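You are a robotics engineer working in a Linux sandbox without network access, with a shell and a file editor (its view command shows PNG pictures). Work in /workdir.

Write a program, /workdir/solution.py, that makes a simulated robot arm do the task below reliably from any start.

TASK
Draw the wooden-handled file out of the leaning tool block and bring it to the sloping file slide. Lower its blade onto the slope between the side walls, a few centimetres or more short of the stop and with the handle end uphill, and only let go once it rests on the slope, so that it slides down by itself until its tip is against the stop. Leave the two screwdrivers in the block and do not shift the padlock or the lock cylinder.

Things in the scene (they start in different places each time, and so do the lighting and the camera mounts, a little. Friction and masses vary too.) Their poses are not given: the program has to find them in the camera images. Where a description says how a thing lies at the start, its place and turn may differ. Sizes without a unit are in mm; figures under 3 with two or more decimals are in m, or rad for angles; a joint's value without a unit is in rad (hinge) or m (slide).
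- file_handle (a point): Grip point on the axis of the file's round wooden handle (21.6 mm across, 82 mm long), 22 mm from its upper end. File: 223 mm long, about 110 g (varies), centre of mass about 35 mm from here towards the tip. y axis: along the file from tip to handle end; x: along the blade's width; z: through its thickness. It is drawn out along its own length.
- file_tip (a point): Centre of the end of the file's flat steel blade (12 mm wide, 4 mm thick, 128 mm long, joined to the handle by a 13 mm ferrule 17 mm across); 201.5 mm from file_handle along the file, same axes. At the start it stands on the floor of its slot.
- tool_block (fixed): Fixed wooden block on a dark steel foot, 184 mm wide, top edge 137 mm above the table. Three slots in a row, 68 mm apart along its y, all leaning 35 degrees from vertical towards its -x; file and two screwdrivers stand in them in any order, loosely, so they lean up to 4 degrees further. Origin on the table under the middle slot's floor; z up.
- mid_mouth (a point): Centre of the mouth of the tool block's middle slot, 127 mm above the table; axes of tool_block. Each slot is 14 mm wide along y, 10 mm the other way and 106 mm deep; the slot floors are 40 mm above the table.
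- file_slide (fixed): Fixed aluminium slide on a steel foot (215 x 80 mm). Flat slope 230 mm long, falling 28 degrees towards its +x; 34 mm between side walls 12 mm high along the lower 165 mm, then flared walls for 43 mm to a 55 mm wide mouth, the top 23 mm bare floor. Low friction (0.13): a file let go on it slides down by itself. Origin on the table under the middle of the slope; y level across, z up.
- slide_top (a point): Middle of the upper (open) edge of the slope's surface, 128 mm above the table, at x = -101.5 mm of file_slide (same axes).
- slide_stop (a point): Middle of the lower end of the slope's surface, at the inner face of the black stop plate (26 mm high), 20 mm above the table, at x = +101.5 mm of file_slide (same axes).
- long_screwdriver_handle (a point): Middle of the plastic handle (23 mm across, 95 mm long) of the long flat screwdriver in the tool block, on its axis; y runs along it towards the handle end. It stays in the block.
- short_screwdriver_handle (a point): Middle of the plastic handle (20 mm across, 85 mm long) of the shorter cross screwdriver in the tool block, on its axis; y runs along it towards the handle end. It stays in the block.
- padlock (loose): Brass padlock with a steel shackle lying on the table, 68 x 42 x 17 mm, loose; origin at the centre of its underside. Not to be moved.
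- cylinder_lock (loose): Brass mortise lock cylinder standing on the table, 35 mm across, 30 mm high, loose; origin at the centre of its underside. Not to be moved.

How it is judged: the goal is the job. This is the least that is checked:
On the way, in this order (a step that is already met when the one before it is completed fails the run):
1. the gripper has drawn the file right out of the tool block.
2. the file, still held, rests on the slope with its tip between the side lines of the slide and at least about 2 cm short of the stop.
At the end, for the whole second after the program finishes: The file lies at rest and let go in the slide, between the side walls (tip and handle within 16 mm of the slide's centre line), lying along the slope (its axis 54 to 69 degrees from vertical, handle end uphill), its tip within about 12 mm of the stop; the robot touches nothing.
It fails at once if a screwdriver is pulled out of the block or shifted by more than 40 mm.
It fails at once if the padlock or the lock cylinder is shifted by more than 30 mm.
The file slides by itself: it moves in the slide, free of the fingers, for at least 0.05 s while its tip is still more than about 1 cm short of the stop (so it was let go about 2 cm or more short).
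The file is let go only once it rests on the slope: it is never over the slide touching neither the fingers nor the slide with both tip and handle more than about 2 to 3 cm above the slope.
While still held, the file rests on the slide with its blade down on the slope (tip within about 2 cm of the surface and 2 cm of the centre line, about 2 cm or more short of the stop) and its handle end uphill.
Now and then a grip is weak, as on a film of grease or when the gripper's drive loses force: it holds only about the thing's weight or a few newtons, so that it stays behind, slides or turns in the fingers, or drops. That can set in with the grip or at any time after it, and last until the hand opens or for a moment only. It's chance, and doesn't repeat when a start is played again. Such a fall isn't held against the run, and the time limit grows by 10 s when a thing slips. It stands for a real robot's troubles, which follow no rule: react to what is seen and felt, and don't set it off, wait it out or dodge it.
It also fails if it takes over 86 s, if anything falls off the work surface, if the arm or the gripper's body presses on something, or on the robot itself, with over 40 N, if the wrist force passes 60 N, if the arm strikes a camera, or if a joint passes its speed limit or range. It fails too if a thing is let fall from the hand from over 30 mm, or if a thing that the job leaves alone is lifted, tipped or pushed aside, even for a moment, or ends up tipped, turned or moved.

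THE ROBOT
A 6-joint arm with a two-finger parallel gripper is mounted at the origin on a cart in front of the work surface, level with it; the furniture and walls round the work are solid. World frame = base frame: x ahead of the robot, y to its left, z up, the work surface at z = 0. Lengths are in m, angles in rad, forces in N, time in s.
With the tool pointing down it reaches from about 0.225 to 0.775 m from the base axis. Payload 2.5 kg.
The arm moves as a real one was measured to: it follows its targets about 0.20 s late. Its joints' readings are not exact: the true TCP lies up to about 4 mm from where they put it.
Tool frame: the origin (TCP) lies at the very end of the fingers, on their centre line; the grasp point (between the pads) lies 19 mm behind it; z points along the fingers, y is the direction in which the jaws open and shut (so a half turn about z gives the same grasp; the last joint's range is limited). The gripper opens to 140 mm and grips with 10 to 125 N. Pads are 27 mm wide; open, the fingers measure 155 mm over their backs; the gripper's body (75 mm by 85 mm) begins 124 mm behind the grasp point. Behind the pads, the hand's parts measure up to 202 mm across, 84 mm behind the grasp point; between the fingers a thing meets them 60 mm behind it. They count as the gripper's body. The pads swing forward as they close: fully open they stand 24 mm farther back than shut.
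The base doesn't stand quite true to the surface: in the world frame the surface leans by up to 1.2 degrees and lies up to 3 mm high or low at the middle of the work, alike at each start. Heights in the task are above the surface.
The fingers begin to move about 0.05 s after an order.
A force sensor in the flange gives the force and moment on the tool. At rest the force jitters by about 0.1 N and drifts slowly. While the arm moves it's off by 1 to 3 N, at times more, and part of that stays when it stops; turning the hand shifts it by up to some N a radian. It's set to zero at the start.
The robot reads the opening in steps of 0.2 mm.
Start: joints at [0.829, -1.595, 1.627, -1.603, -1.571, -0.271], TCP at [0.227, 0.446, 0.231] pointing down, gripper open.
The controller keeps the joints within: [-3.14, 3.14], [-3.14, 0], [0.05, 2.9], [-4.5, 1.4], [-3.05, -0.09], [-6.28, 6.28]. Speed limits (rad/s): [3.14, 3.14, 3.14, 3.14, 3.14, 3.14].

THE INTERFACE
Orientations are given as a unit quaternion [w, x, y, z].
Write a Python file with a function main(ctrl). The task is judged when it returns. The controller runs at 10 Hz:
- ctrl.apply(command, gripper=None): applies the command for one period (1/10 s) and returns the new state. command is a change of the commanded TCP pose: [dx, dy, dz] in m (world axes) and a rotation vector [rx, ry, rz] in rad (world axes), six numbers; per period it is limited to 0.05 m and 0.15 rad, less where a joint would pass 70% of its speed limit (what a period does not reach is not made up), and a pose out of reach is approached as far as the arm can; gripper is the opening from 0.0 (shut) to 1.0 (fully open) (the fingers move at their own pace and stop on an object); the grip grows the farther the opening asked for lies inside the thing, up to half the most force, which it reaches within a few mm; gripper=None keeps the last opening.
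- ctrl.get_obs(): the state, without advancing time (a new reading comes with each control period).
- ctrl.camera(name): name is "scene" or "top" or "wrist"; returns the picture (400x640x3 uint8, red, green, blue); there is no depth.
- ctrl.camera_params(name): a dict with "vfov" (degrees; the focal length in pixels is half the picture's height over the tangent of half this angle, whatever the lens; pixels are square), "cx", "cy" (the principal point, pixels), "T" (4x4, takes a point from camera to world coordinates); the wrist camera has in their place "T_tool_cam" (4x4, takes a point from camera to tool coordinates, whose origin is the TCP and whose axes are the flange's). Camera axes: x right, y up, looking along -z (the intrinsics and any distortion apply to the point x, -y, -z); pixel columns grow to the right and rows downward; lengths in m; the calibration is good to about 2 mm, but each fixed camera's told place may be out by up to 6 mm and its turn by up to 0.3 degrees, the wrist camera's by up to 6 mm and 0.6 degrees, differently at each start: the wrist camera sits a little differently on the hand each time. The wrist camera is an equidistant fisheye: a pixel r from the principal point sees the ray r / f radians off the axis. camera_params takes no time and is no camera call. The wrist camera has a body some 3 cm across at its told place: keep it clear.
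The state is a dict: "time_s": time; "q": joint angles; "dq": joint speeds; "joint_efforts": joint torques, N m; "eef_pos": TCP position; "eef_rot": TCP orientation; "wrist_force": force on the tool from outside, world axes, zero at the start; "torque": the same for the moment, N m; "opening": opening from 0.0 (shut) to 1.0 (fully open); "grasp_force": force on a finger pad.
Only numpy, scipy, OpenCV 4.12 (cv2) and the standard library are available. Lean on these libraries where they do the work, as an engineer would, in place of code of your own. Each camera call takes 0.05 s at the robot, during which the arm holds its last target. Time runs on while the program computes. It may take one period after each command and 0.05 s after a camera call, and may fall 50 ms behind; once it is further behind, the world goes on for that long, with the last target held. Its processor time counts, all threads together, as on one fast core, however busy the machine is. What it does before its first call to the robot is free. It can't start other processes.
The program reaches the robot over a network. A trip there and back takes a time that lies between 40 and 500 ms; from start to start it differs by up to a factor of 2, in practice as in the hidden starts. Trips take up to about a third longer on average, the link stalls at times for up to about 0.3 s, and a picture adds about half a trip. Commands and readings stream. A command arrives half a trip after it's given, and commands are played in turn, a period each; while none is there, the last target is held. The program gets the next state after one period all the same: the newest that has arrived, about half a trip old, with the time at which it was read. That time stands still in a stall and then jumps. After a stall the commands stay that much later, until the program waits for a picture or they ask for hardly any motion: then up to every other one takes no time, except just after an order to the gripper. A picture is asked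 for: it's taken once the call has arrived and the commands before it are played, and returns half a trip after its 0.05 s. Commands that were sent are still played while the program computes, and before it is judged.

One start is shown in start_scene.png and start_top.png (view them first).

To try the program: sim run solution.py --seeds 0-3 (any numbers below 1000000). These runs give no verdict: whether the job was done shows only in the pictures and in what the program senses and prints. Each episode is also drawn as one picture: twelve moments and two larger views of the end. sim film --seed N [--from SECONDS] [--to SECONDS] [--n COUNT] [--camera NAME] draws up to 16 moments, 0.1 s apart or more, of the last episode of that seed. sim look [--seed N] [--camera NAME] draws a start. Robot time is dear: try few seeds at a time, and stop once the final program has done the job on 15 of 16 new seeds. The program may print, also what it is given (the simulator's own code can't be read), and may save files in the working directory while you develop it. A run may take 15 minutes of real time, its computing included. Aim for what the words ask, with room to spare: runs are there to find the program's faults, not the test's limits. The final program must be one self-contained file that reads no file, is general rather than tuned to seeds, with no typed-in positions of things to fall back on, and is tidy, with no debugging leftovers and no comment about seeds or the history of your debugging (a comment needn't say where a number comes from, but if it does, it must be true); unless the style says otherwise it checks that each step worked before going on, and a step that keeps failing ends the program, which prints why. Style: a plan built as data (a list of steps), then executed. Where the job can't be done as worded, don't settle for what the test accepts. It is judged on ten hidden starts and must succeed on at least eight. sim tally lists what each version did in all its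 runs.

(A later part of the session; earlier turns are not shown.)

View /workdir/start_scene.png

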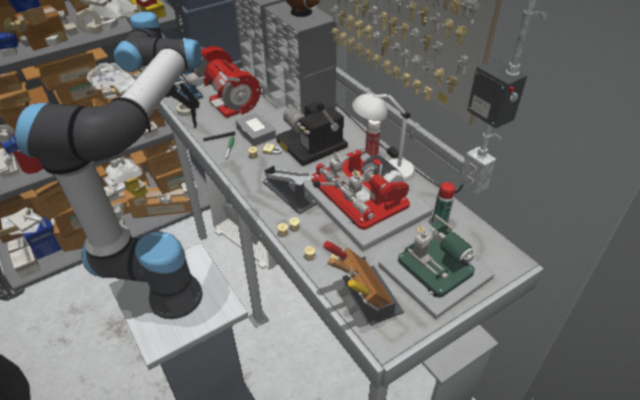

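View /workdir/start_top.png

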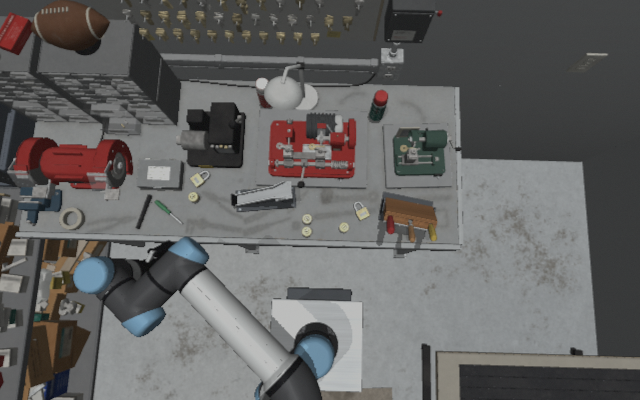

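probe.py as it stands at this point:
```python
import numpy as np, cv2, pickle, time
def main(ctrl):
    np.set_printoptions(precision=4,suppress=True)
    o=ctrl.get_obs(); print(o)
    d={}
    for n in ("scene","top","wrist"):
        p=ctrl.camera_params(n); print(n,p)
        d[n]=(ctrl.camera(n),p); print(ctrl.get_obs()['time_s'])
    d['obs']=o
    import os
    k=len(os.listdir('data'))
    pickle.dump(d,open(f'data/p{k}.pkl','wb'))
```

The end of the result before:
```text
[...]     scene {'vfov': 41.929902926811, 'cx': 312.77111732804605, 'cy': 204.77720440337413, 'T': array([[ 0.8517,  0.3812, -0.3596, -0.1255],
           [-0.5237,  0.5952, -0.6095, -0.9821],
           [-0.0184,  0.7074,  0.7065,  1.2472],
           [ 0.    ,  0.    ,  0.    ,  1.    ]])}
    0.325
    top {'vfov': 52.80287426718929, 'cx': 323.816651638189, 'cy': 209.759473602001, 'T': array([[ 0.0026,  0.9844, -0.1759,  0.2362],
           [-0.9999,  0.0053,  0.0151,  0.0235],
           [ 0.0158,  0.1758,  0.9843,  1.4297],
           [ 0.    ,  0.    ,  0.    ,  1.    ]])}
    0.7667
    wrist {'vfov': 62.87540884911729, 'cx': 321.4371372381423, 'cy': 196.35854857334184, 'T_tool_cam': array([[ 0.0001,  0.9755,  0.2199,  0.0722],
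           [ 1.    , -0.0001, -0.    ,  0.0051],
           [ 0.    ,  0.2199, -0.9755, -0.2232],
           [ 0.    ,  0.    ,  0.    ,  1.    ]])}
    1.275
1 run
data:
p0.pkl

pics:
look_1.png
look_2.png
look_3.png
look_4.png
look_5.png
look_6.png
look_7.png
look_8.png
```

```bash
cd /workdir; cat > t1.py <<'E'
import pickle,cv2,numpy as np
d=pickle.load(open('data/p0.pkl','rb'))
def proj(p,P):
    T=p['T'];f=200/np.tan(np.radians(p['vfov'])/2)
    c=(P-T[:3,3])@T[:3,:3]
    return np.stack([p['cx']+f*c[...,0]/-c[...,2],p['cy']-f*c[...,1]/-c[...,2]],-1)
out=[]
for n in('top','scene'):
    im,p=d[n]
    X,Y=np.meshgrid(np.arange(0.8,0.2,-.00075),np.arange(0.5,-0.6,-.00075),indexing='ij')
    uv=proj(p,np.stack([X,Y,0*X],-1)).astype('f4')
    r=cv2.remap(im[...,::-1],uv[...,0],uv[...,1],cv2.INTER_CUBIC)
    for x in np.arange(.2,.81,.1):
        i=int((.8-x)/.00075);cv2.line(r,(0,i),(2000,i),(0,255,255),1);cv2.putText(r,f'{x:.1f}',(0,i-2),0,.5,(0,255,255))
    for y in np.arange(-.6,.51,.1):
        i=int((.5-y)/.00075);cv2.line(r,(i,0),(i,2000),(0,255,255),1);cv2.putText(r,f'{y:.1f}',(i,15),0,.5,(0,255,255))
    out.append(r)
cv2.imwrite('m.png',np.vstack(out))
E
python3 t1.py
```

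View /workdir/m.png

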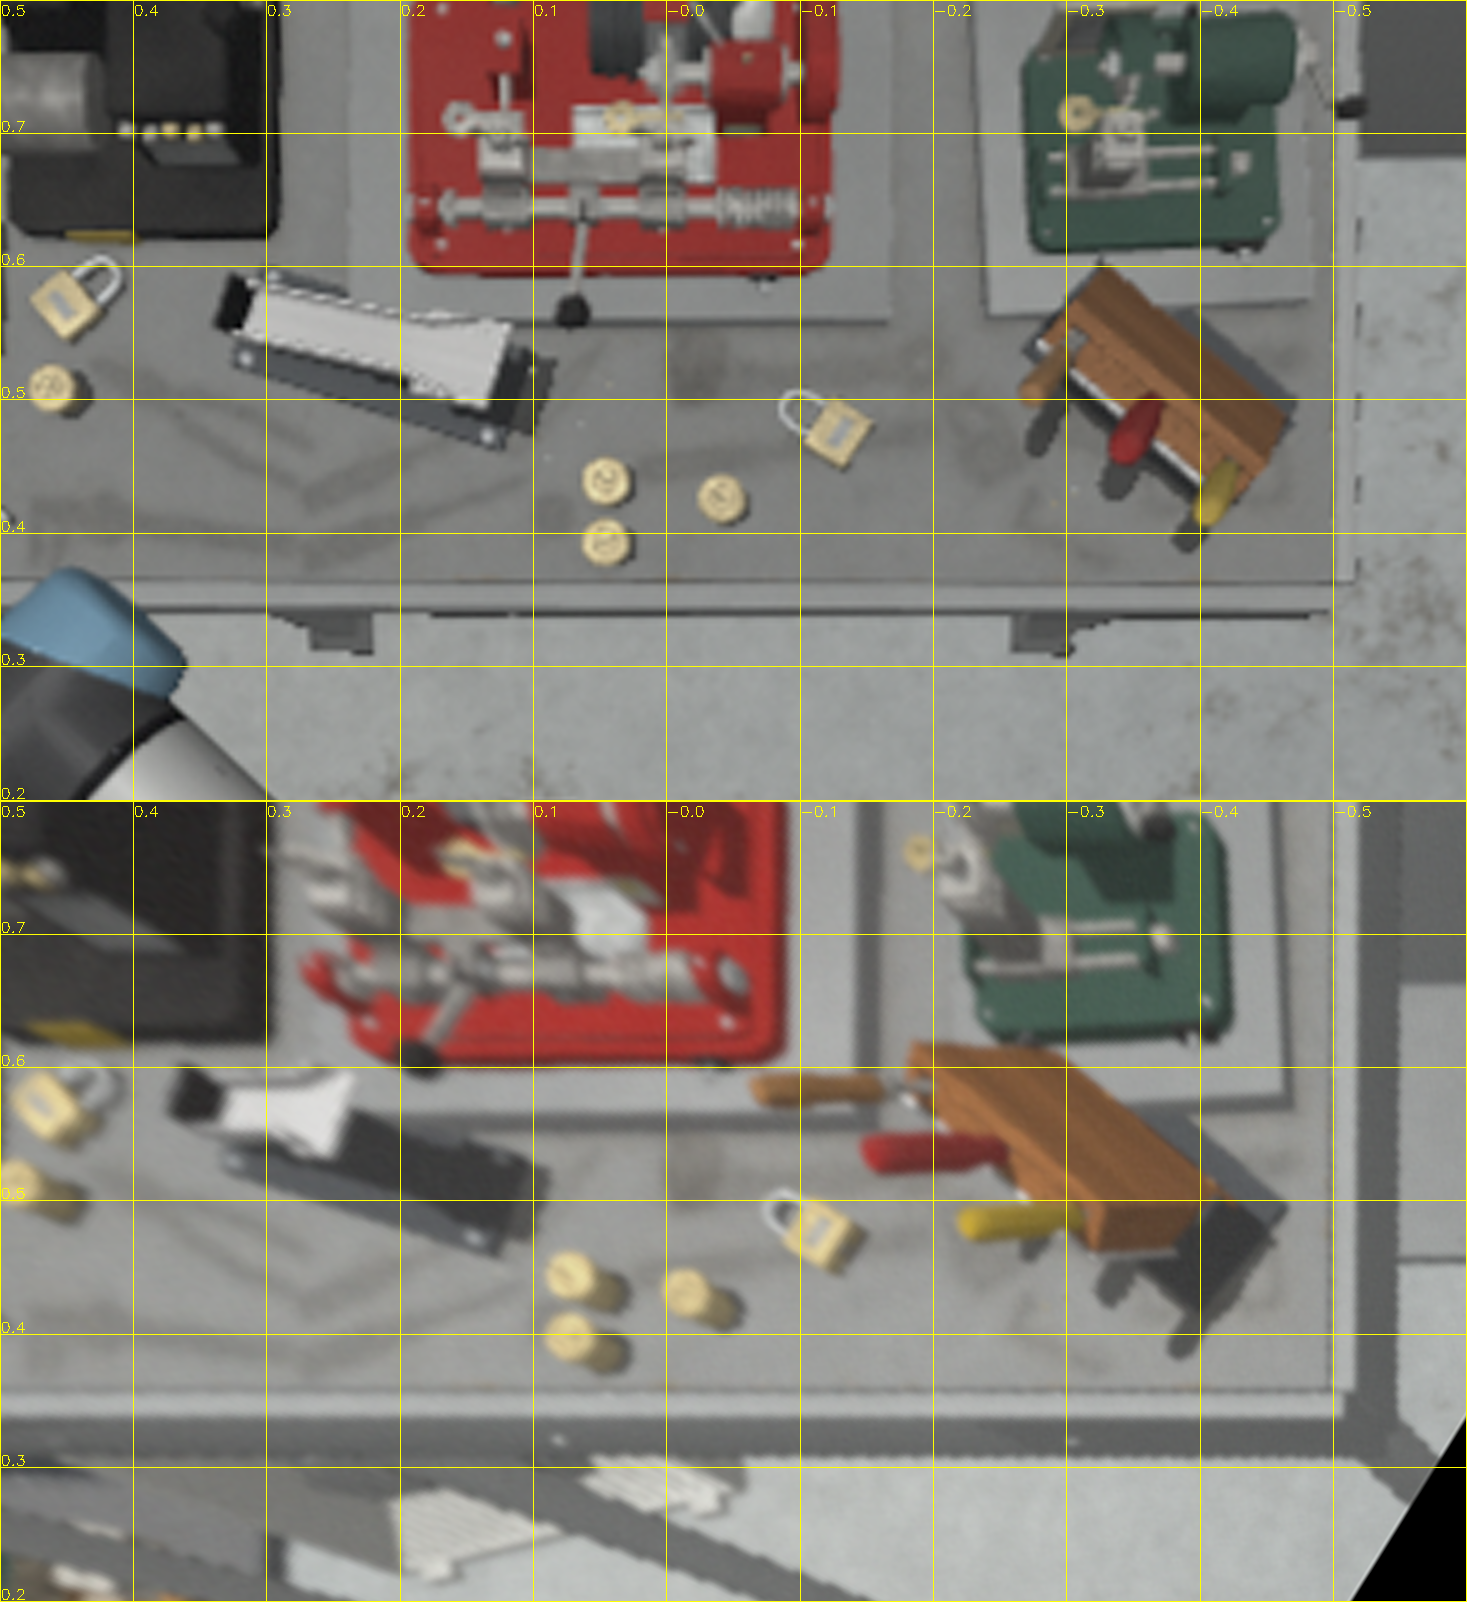

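```bash
cd /workdir; cat > plib.py <<'E'
import numpy as np, cv2, pickle, time, os
from scipy.spatial.transform import Rotation as Rot
def quat(q): return Rot.from_quat(q,scalar_first=True)
def toolR(yaw,tilt=0):
    return Rot.from_euler('z',yaw)*Rot.from_euler('y',-tilt)*Rot.from_euler('x',np.pi)
class Arm:
    def __init__(s,c):
        s.c=c;s.o=c.get_obs();s.p=s.o['eef_pos'].copy();s.R=quat(s.o['eef_rot']);s.log=[];s.shots=[]
    def step(s,p,R,g=None):
        s.o=s.c.apply(np.r_[p-s.p,(R*s.R.inv()).as_rotvec()],g);s.p=p;s.R=R;s.log.append((s.o,p,R.as_quat()))
    def move(s,p,R,v=.3,w=.9,g=None):
        p=np.array(p,float);p0,R0=s.p,s.R;r=(R*R0.inv()).as_rotvec()
        n=int(np.ceil(15*max(np.linalg.norm(p-p0)/v,np.linalg.norm(r)/w)))+1
        for i in range(1,n+1):
            t=i/n;t=t*t*(3-2*t)
            s.step(p0+t*(p-p0),Rot.from_rotvec(t*r)*R0,g)
    def hold(s,n,g=None):
        for i in range(n): s.step(s.p,s.R,g)
    def shot(s,names=('wrist',)):
        s.hold(4)
        for n in names:
            im=s.c.camera(n);s.hold(1);s.shots.append((n,im,s.c.camera_params(n),s.o))
        print(s.o['time_s'],s.o['eef_pos']-s.p,(quat(s.o['eef_rot'])*s.R.inv()).as_rotvec(),s.o['q'],s.o['wrist_force'],s.o['opening'])
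E
cat plib.py > probe.py; cat >> probe.py <<'E'
def main(ctrl):
    np.set_printoptions(precision=4,suppress=True)
    a=Arm(ctrl);d=np.radians
    a.shot(('top','scene','wrist'))
    a.move([.50,.17,.25],toolR(d(74)));a.shot()
    a.move([.50,.08,.2],toolR(d(74),d(22)),g=.35);a.shot()
    a.move([.45,.2,.25],toolR(d(0),d(15)),g=.15);a.shot()
    a.move([.42,-.2,.32],toolR(d(-38)),g=.0);a.shot()
    a.move([.39,-.28,.30],toolR(d(-38)),g=.35);a.shot()
    a.move([.44,-.225,.26],toolR(d(-38)));a.shot()
    a.move([.40,-.30,.27],toolR(d(-38),d(25)));a.shot()
    a.move([.46,-.2,.27],toolR(d(-80),d(20)));a.shot()
    pickle.dump((a.shots,a.log),open('data/a0.pkl','wb'))
E
sim run probe.py --seeds 0; python3 -c "
import pickle,cv2,numpy as np
s,l=pickle.load(open('data/a0.pkl','rb'))
c=[cv2.resize(x[1][...,::-1],None,fx=1.5,fy=1.5,interpolation=cv2.INTER_CUBIC) for x in s[3:]]
cv2.imwrite('m.png',np.vstack([np.hstack(c[i:i+2]) for i in (0,2)]))
cv2.imwrite('m2.png',np.vstack([np.hstack(c[i:i+2]) for i in (4,6)]))
"
```

View /workdir/m.png

View /workdir/m2.png

```text
seed 0: ran (22.62 s)
  peaks (forces smoothed over 0.04 s; joint_speed as a share of its limit): {'wrist_N': 1.28, 'joint_speed': 0.39}
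  printed:
    1.9667 [ 0. -0.  0.] [-0.     -0.     -0.0001] [ 0.8287 -1.5945  1.6272 -1.6035 -1.5708 -0.2713] [ 0.101  -0.0325  0.051 ] 1.0006857142857142
    5.125 [0.     0.0001 0.0001] [ 0.0001 -0.0001 -0.    ] [ 0.0713 -1.5264  1.5103 -1.5548 -1.5708 -1.2202] [-2.4163  0.3667 -0.2518] 1.0006857142857142
    6.8833 [-0.  0.  0.] [-0.0001  0.0001 -0.    ] [-0.3852 -1.6648  1.8262 -1.6894 -1.1892 -1.685 ] [-2.1226  0.3459  3.2665] 0.3496714285714286
    10.1667 [0. 0. 0.] [ 0.     -0.0001  0.    ] [ 0.1753 -1.8031  1.854  -1.8797 -1.616   0.1694] [ 6.666  -6.6529  2.3955] 0.15067142857142857
    13.4083 [0. 0. 0.] [-0.     -0.0001 -0.0001] [-0.7366 -1.6622  1.4628 -1.3715 -1.5708 -0.0733] [  6.6249 -12.2164  -0.1398] 0.0
    15.025 [0. 0. 0.] [-0.0001 -0.     -0.    ] [-0.9055 -1.6341  1.4888 -1.4256 -1.5708 -0.2422] [  6.6693 -11.9768  -0.1301] 0.3496714285714286
    16.675 [-0.  0.  0.] [-0. -0. -0.] [-0.7473 -1.6085  1.5672 -1.5295 -1.5708 -0.084 ] [  6.4737 -12.2361   0.1088] 0.3496714285714286
    18.625 [ 0.  0. -0.] [ 0.     -0.     -0.0001] [-1.0227 -1.9437  1.9875 -2.0261 -1.4216 -0.3282] [  6.39   -11.8883   3.2864] 0.3496714285714286
    21.0583 [0. 0. 0.] [-0.     -0.      0.0001] [-0.4932 -1.718   1.7493 -1.8238 -1.8427  0.8726] [  2.1553 -16.8396   3.0728] 0.3496714285714286
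seed 0 drawn, picture: /workdir/pics/film_2_0.png
1 run
```

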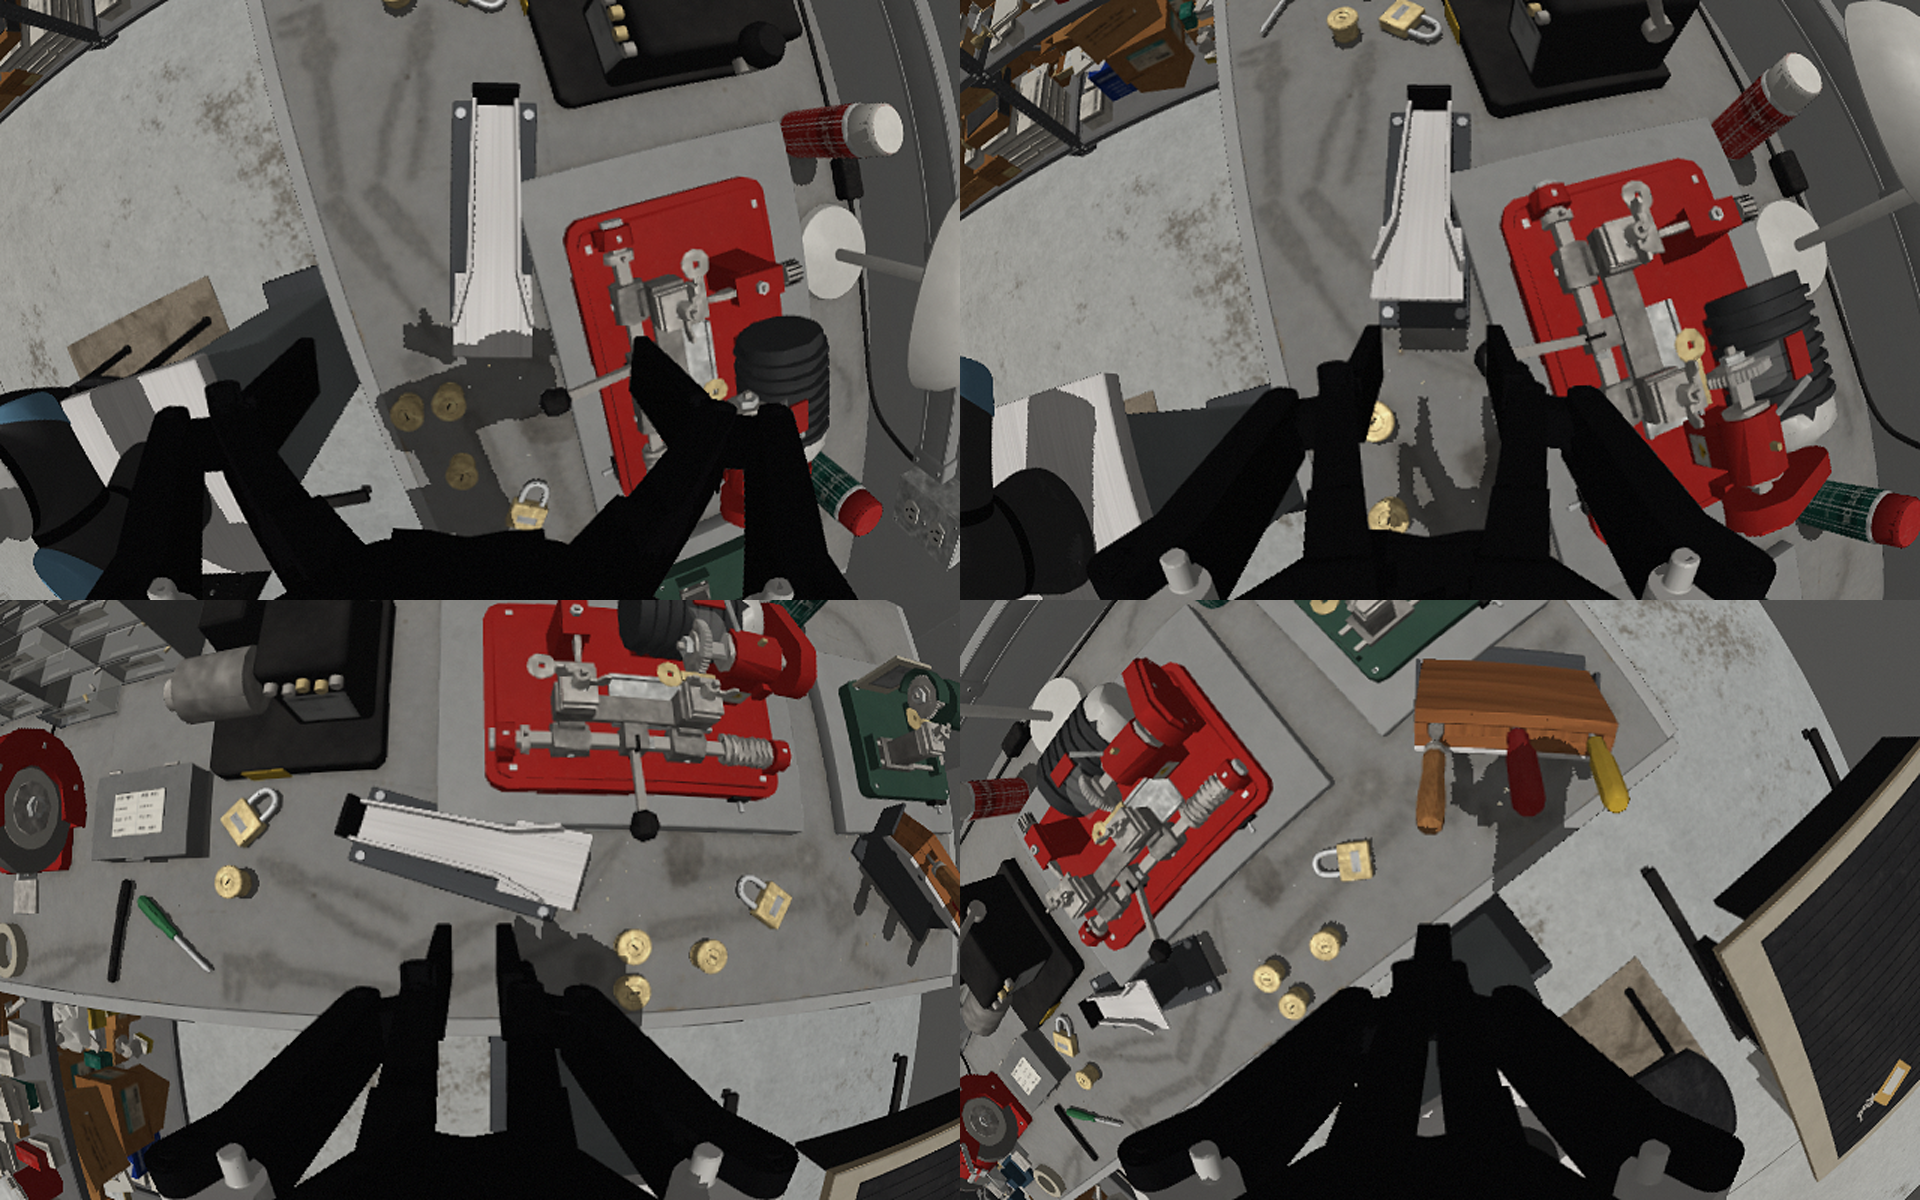

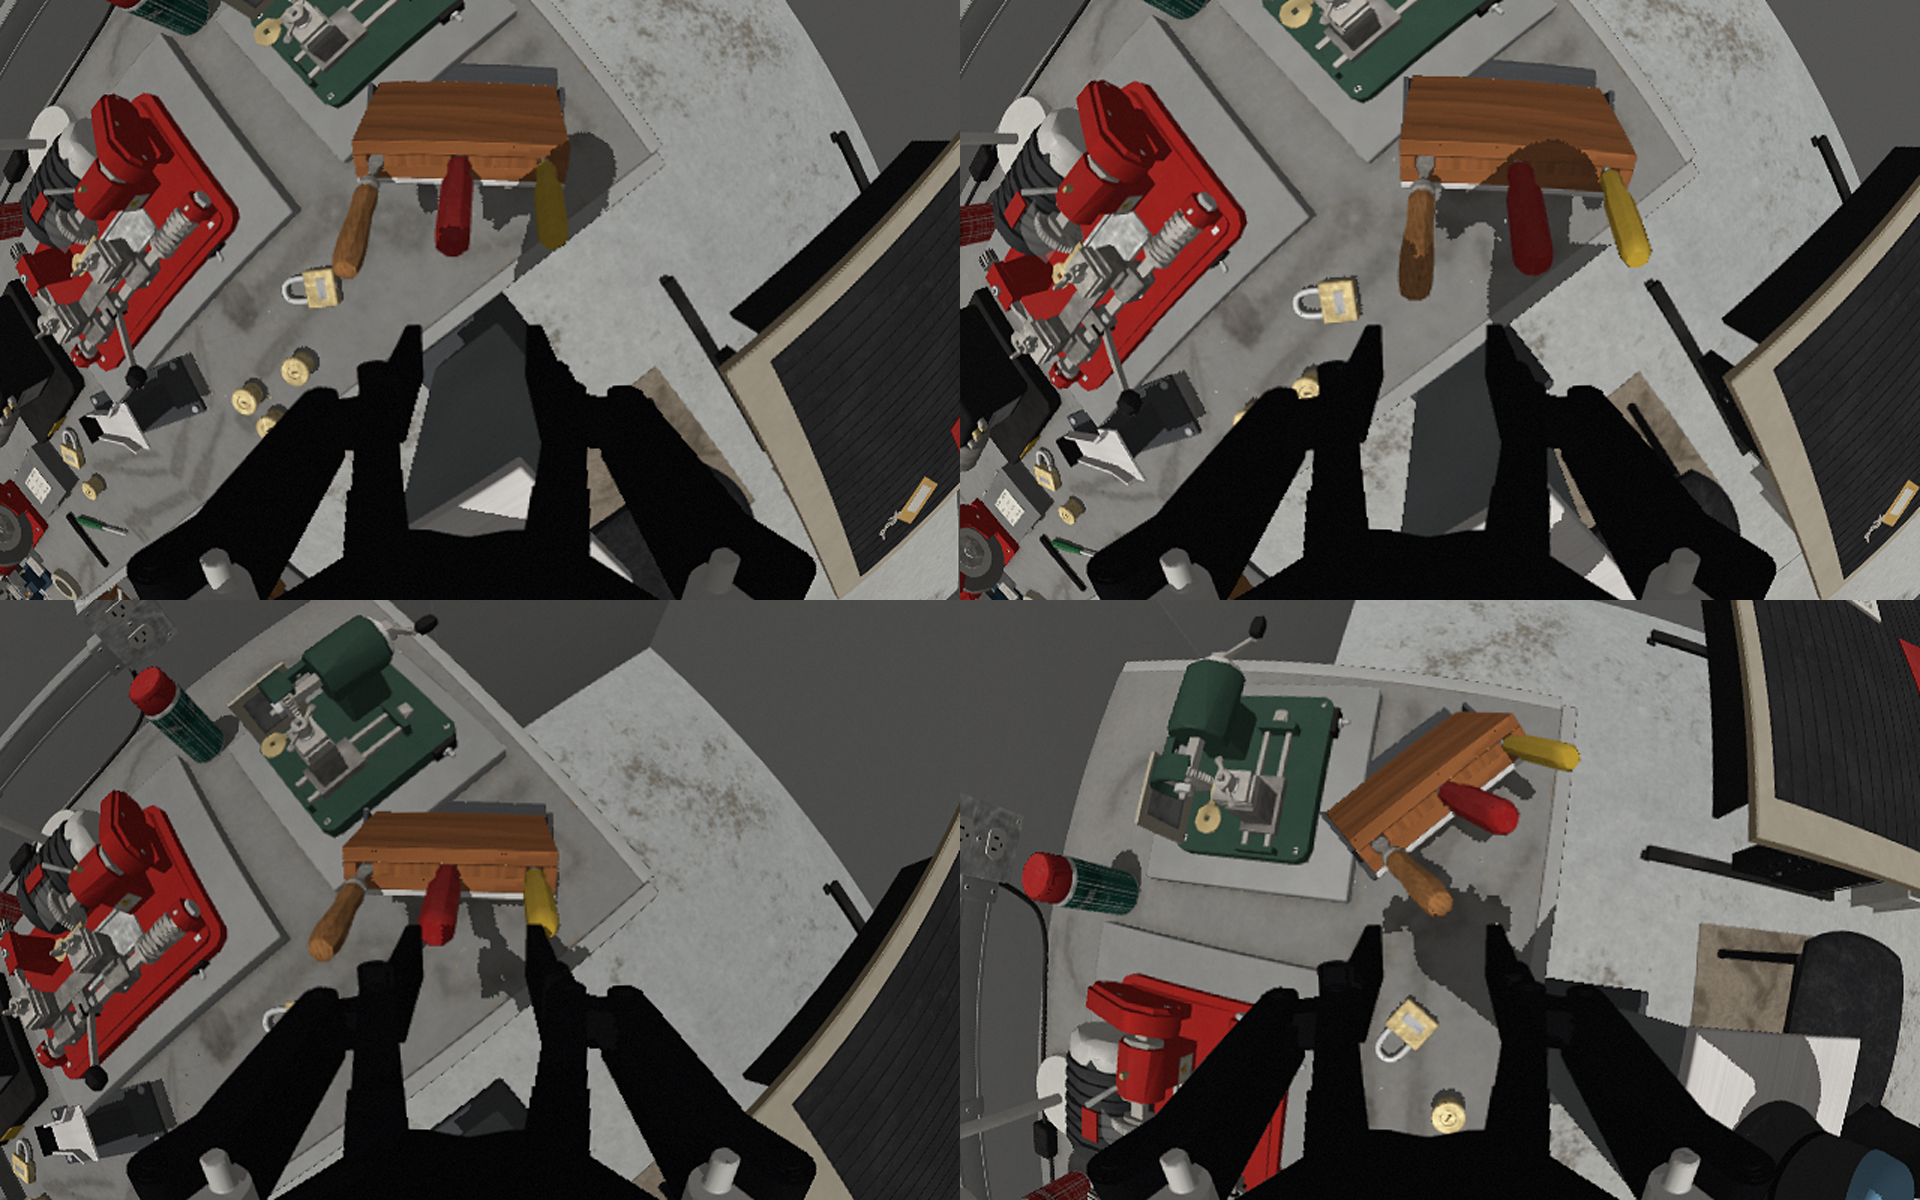

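```bash
cd /workdir; cat > t2.py <<'E'
import pickle,cv2,numpy as np
s,l=pickle.load(open('data/a0.pkl','rb'))
def crop(i,x,y,w,h,k=5): return cv2.resize(s[i][1][y:y+h,x:x+w,::-1],None,fx=k,fy=k,interpolation=cv2.INTER_CUBIC)
cv2.imwrite('m.png',np.hstack([crop(3,280,45,100,200),crop(4,260,45,100,200),crop(8,260,40,100,200)]))
cv2.imwrite('m2.png',np.vstack([crop(5,210,110,200,120,7),crop(10,220,60,200,160,7)]))
E
python3 t2.py
```

View /workdir/m.png

View /workdir/m2.png

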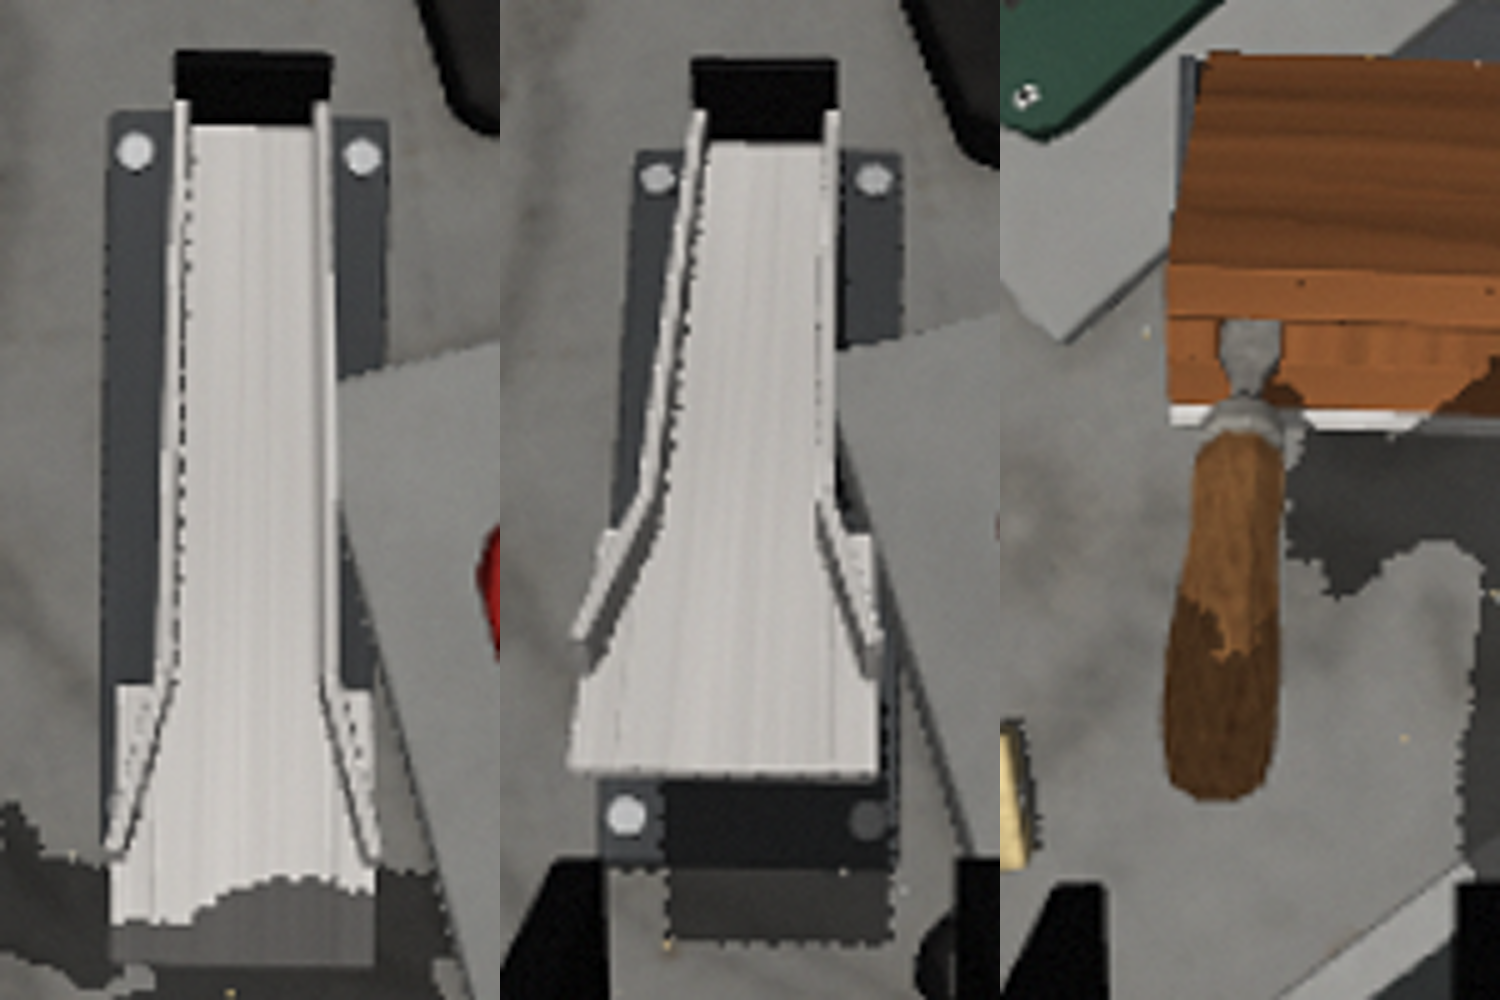

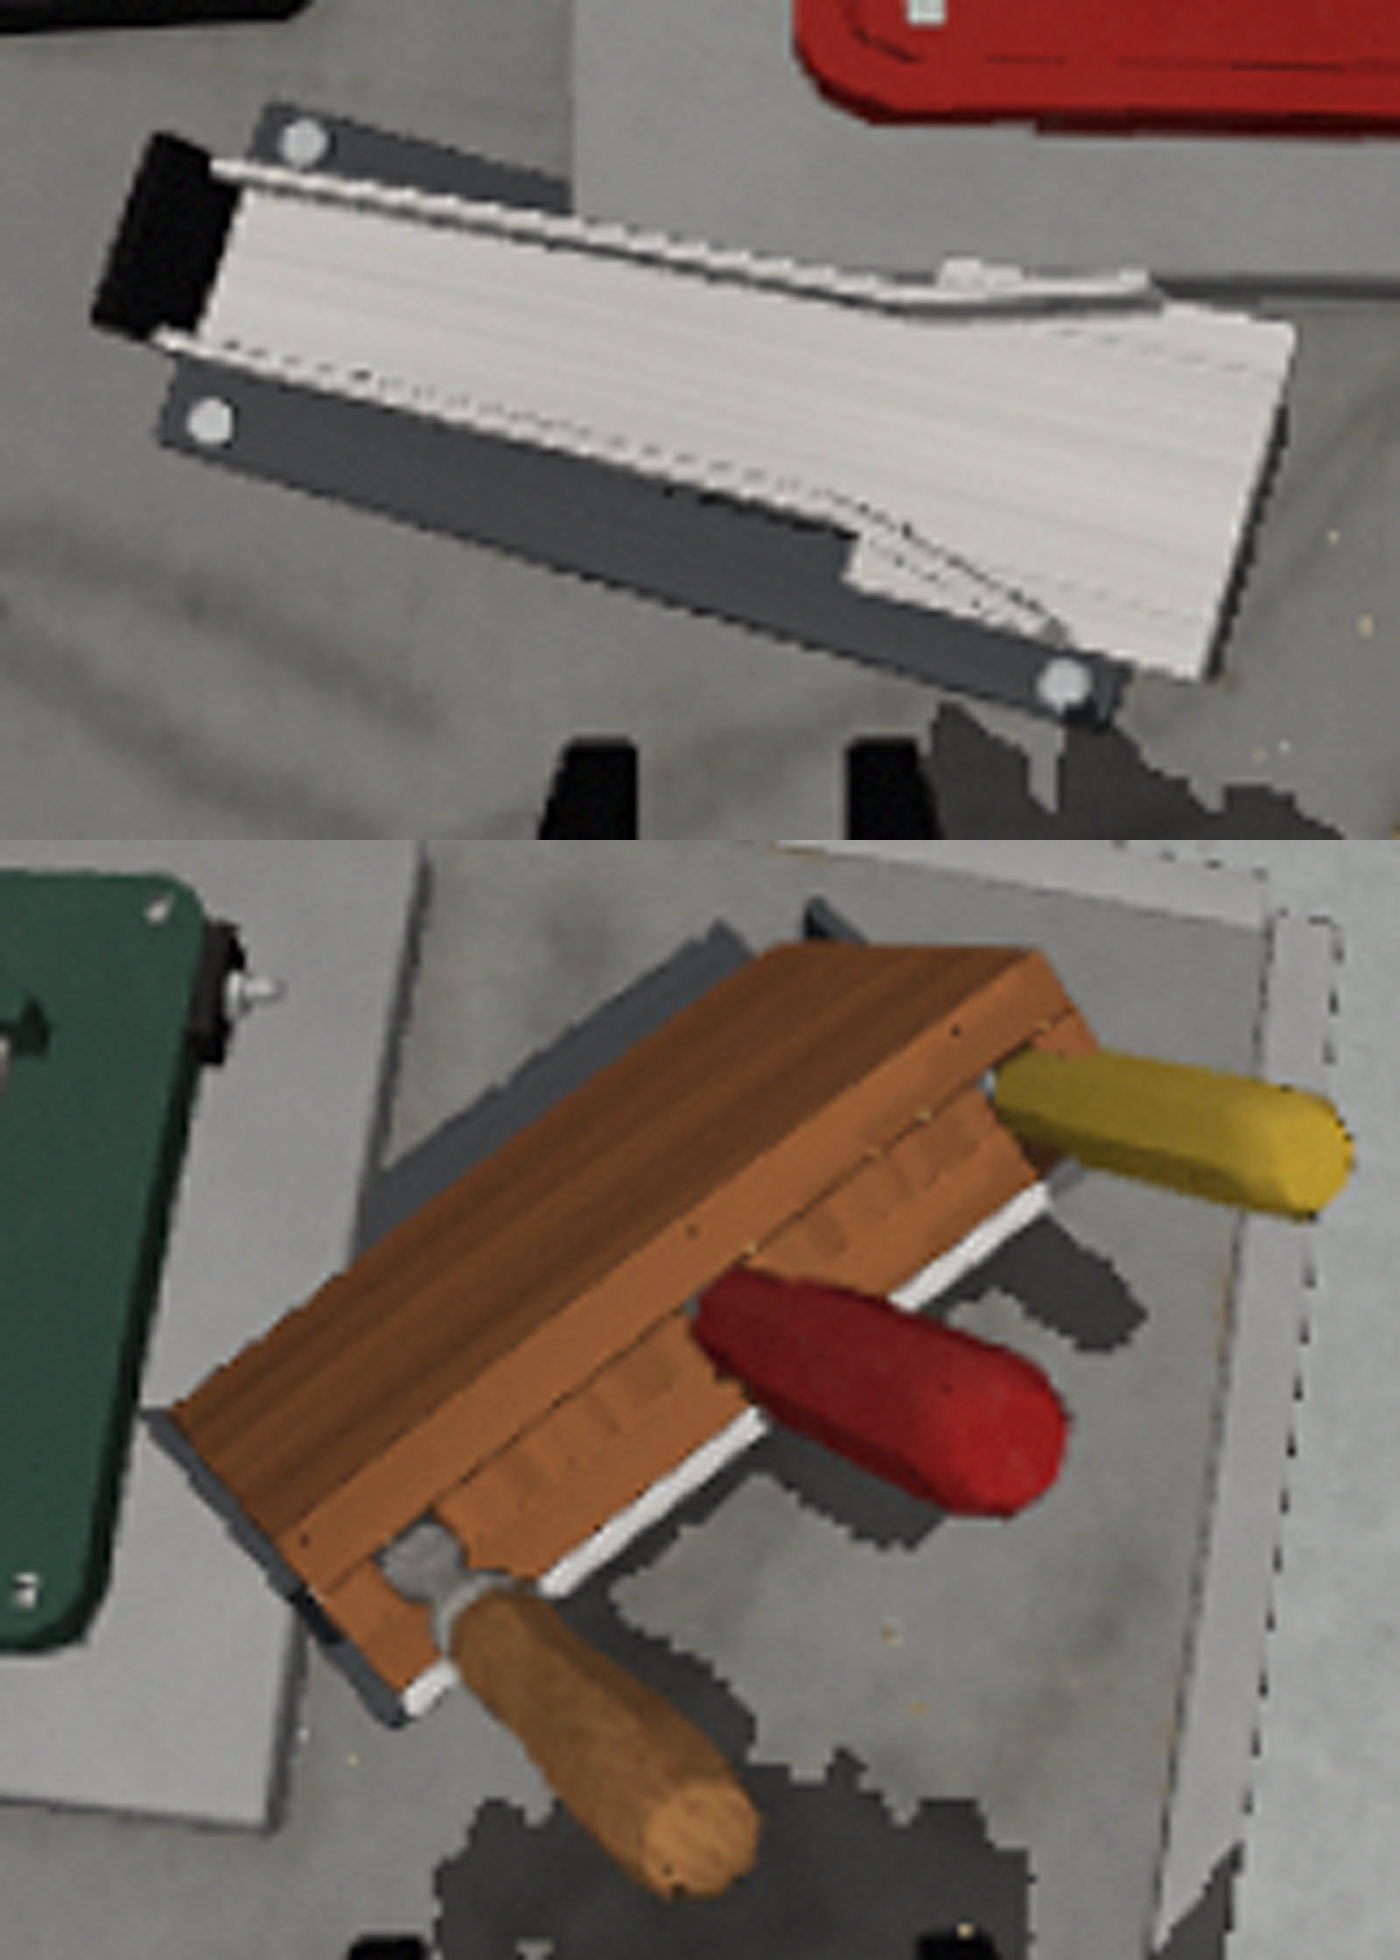

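```bash
cd /workdir; python3 -c "
import pickle,cv2,numpy as np
np.set_printoptions(precision=3,suppress=True,linewidth=200)
s,l=pickle.load(open('data/a0.pkl','rb'))
for o,p,q in l[105:150]: print(round(o['time_s'],2),p,o['eef_pos'],o['wrist_force'],o['torque'],round(o['opening'],3))
im=s[8][1];h=cv2.cvtColor(im,cv2.COLOR_RGB2HSV)
for n,(x,y) in dict(hl=(306,145),hd=(303,185),hend=(303,195),blk=(330,70),blk2=(330,110),blks=(385,108),red=(380,150),yel=(445,160),brass=(262,200),tab=(280,170),fing=(275,250),blade=(310,108)).items(): print(n,im[y,x],h[y,x])
for i in (0,1):
  h=cv2.cvtColor(s[i][1],cv2.COLOR_RGB2HSV);cv2.imwrite(f'k{i}.png',cv2.inRange(h,(7,100,25),(18,255,255)))
h=cv2.cvtColor(s[7][1],cv2.COLOR_RGB2HSV)
cv2.imwrite('m.png',np.vstack([np.hstack([cv2.imread('k0.png',0),cv2.imread('k1.png',0)]),np.hstack([cv2.inRange(cv2.cvtColor(s[i][1],cv2.COLOR_RGB2HSV),(7,100,25),(18,255,255)) for i in (7,8)])]))
"
```

View /workdir/m.png

```text
13.93 [ 0.392 -0.274  0.301] [ 0.419 -0.204  0.319] [  6.748 -11.489   0.455] [-0.293 -0.275 -0.129] 0.264
14.03 [ 0.39 -0.28  0.3 ] [ 0.415 -0.213  0.317] [  6.48  -11.323   0.147] [-0.312 -0.287 -0.121] 0.35
14.06 [ 0.39 -0.28  0.3 ] [ 0.414 -0.218  0.316] [  6.786 -10.488   0.412] [-0.325 -0.268 -0.128] 0.35
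14.21 [ 0.39 -0.28  0.3 ] [ 0.405 -0.242  0.309] [  7.043 -11.905   0.199] [-0.432 -0.235 -0.126] 0.35
14.32 [ 0.39 -0.28  0.3 ] [ 0.398 -0.26   0.305] [  6.211 -12.539   0.122] [-0.544 -0.204 -0.135] 0.35
14.43 [ 0.39 -0.28  0.3 ] [ 0.393 -0.272  0.302] [  6.203 -12.832  -0.573] [-0.553 -0.194 -0.122] 0.35
15.03 [ 0.39 -0.28  0.3 ] [ 0.39 -0.28  0.3 ] [  6.669 -11.977  -0.13 ] [-0.432 -0.234 -0.129] 0.35
15.14 [ 0.394 -0.276  0.297] [ 0.39 -0.28  0.3 ] [  6.665 -11.759  -0.329] [-0.418 -0.24  -0.12 ] 0.35
15.24 [ 0.403 -0.266  0.29 ] [ 0.39 -0.28  0.3 ] [  6.924 -11.822  -0.181] [-0.433 -0.238 -0.131] 0.35
15.36 [ 0.415 -0.253  0.28 ] [ 0.39 -0.28  0.3 ] [  6.791 -11.995  -0.182] [-0.434 -0.241 -0.129] 0.35
15.45 [ 0.427 -0.239  0.27 ] [ 0.39 -0.28  0.3 ] [  6.661 -11.988   0.187] [-0.467 -0.204 -0.127] 0.35
15.51 [ 0.436 -0.229  0.263] [ 0.391 -0.279  0.299] [  5.998 -12.799   0.26 ] [-0.514 -0.166 -0.136] 0.35
15.66 [ 0.44  -0.225  0.26 ] [ 0.399 -0.27   0.293] [  6.899 -13.087  -0.098] [-0.507 -0.17  -0.127] 0.35
15.72 [ 0.44  -0.225  0.26 ] [ 0.405 -0.264  0.288] [  6.835 -12.644   0.448] [-0.488 -0.191 -0.135] 0.35
15.85 [ 0.44  -0.225  0.26 ] [ 0.418 -0.249  0.278] [  6.677 -11.957  -0.041] [-0.422 -0.244 -0.129] 0.35
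15.95 [ 0.44  -0.225  0.26 ] [ 0.428 -0.238  0.27 ] [  7.045 -11.463  -0.404] [-0.36  -0.296 -0.123] 0.35
16.06 [ 0.44  -0.225  0.26 ] [ 0.435 -0.23   0.264] [  7.449 -11.914  -0.39 ] [-0.357 -0.302 -0.134] 0.35
16.68 [ 0.44  -0.225  0.26 ] [ 0.44  -0.225  0.26 ] [  6.474 -12.236   0.109] [-0.447 -0.235 -0.122] 0.35
16.77 [ 0.439 -0.228  0.26 ] [ 0.44  -0.225  0.26 ] [  6.429 -12.199   0.151] [-0.432 -0.216 -0.127] 0.35
16.91 [ 0.435 -0.234  0.261] [ 0.44  -0.225  0.26 ] [  6.554 -12.227   0.135] [-0.439 -0.241 -0.129] 0.35
17.01 [ 0.43  -0.244  0.263] [ 0.44  -0.225  0.26 ] [  6.526 -12.201   0.038] [-0.432 -0.224 -0.135] 0.35
17.1 [ 0.423 -0.256  0.264] [ 0.44  -0.225  0.26 ] [  6.992 -11.88    0.229] [-0.415 -0.268 -0.127] 0.35
17.17 [ 0.417 -0.269  0.266] [ 0.439 -0.227  0.26 ] [  7.106 -11.942   0.291] [-0.407 -0.314 -0.132] 0.35
17.31 [ 0.41  -0.281  0.267] [ 0.436 -0.233  0.261] [  6.623 -11.839   0.177] [-0.343 -0.231 -0.132] 0.35
17.4 [ 0.405 -0.291  0.269] [ 0.433 -0.24   0.262] [  6.742 -11.849   0.546] [-0.315 -0.18  -0.154] 0.35
17.5 [ 0.401 -0.297  0.27 ] [ 0.427 -0.25   0.263] [  6.998 -11.649   1.07 ] [-0.249 -0.07  -0.148] 0.35
17.6 [ 0.4  -0.3   0.27] [ 0.421 -0.261  0.265] [  6.741 -11.567   0.893] [-0.165  0.057 -0.175] 0.35
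17.71 [ 0.4  -0.3   0.27] [ 0.415 -0.273  0.266] [  5.62  -11.891   2.337] [-0.078  0.181 -0.192] 0.35
17.81 [ 0.4  -0.3   0.27] [ 0.409 -0.283  0.268] [  6.185 -11.943   2.768] [-0.014  0.291 -0.206] 0.35
17.91 [ 0.4  -0.3   0.27] [ 0.405 -0.291  0.269] [  6.072 -11.505   2.913] [ 0.031  0.352 -0.222] 0.35
18.01 [ 0.4  -0.3   0.27] [ 0.402 -0.296  0.269] [  5.826 -11.652   3.296] [ 0.082  0.406 -0.231] 0.35
18.62 [ 0.4  -0.3   0.27] [ 0.4  -0.3   0.27] [  6.39  -11.888   3.286] [ 0.12   0.376 -0.209] 0.35
18.7 [ 0.401 -0.299  0.27 ] [ 0.4  -0.3   0.27] [  6.576 -11.901   3.56 ] [ 0.119  0.37  -0.207] 0.35
18.83 [ 0.403 -0.294  0.27 ] [ 0.4  -0.3   0.27] [  6.309 -11.793   3.714] [ 0.129  0.377 -0.21 ] 0.35
18.93 [ 0.407 -0.288  0.27 ] [ 0.4  -0.3   0.27] [  6.408 -11.91    3.464] [ 0.117  0.372 -0.214] 0.35
19.02 [ 0.412 -0.28   0.27 ] [ 0.4  -0.3   0.27] [  6.283 -12.268   3.522] [ 0.093  0.395 -0.222] 0.35
19.13 [ 0.417 -0.271  0.27 ] [ 0.401 -0.299  0.27 ] [  6.068 -12.392   3.609] [ 0.083  0.401 -0.229] 0.35
19.23 [ 0.424 -0.261  0.27 ] [ 0.402 -0.296  0.27 ] [  5.718 -12.424   4.059] [ 0.076  0.399 -0.245] 0.35
19.3 [ 0.43 -0.25  0.27] [ 0.404 -0.293  0.27 ] [  4.918 -12.893   3.553] [ 0.069  0.393 -0.25 ] 0.35
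19.4 [ 0.436 -0.239  0.27 ] [ 0.408 -0.286  0.27 ] [  5.388 -13.576   2.876] [ 0.075  0.365 -0.238] 0.35
19.52 [ 0.443 -0.229  0.27 ] [ 0.413 -0.278  0.27 ] [  5.578 -13.556   4.034] [ 0.106  0.304 -0.212] 0.35
19.62 [ 0.448 -0.22   0.27 ] [ 0.419 -0.269  0.27 ] [  5.039 -13.534   3.367] [ 0.103  0.306 -0.216] 0.35
19.72 [ 0.453 -0.212  0.27 ] [ 0.424 -0.26   0.27 ] [  4.255 -14.465   3.496] [ 0.117  0.248 -0.215] 0.35
19.83 [ 0.457 -0.206  0.27 ] [ 0.431 -0.248  0.27 ] [  4.014 -14.985   2.719] [ 0.132  0.18  -0.2  ] 0.35
19.92 [ 0.459 -0.201  0.27 ] [ 0.436 -0.24   0.27 ] [  4.121 -15.747   3.364] [ 0.125  0.154 -0.197] 0.35
hl [108  75  43] [ 15 153 108]
hd [68 47 26] [ 15 158  68]
hend [71 50 29] [ 15 151  71]
blk [108  67  39] [ 12 163 108]
blk2 [128  79  45] [ 12 165 128]
blks [62 39 23] [ 12 160  62]
red [67 18 18] [  0 186  67]
yel [140 116  39] [ 23 184 140]
brass [184 164 115] [ 21  96 184]
tab [110 109 105] [ 24  12 110]
fing [7 9 8] [75 57  9]
blade [112 109 102] [ 21  23 112]
```

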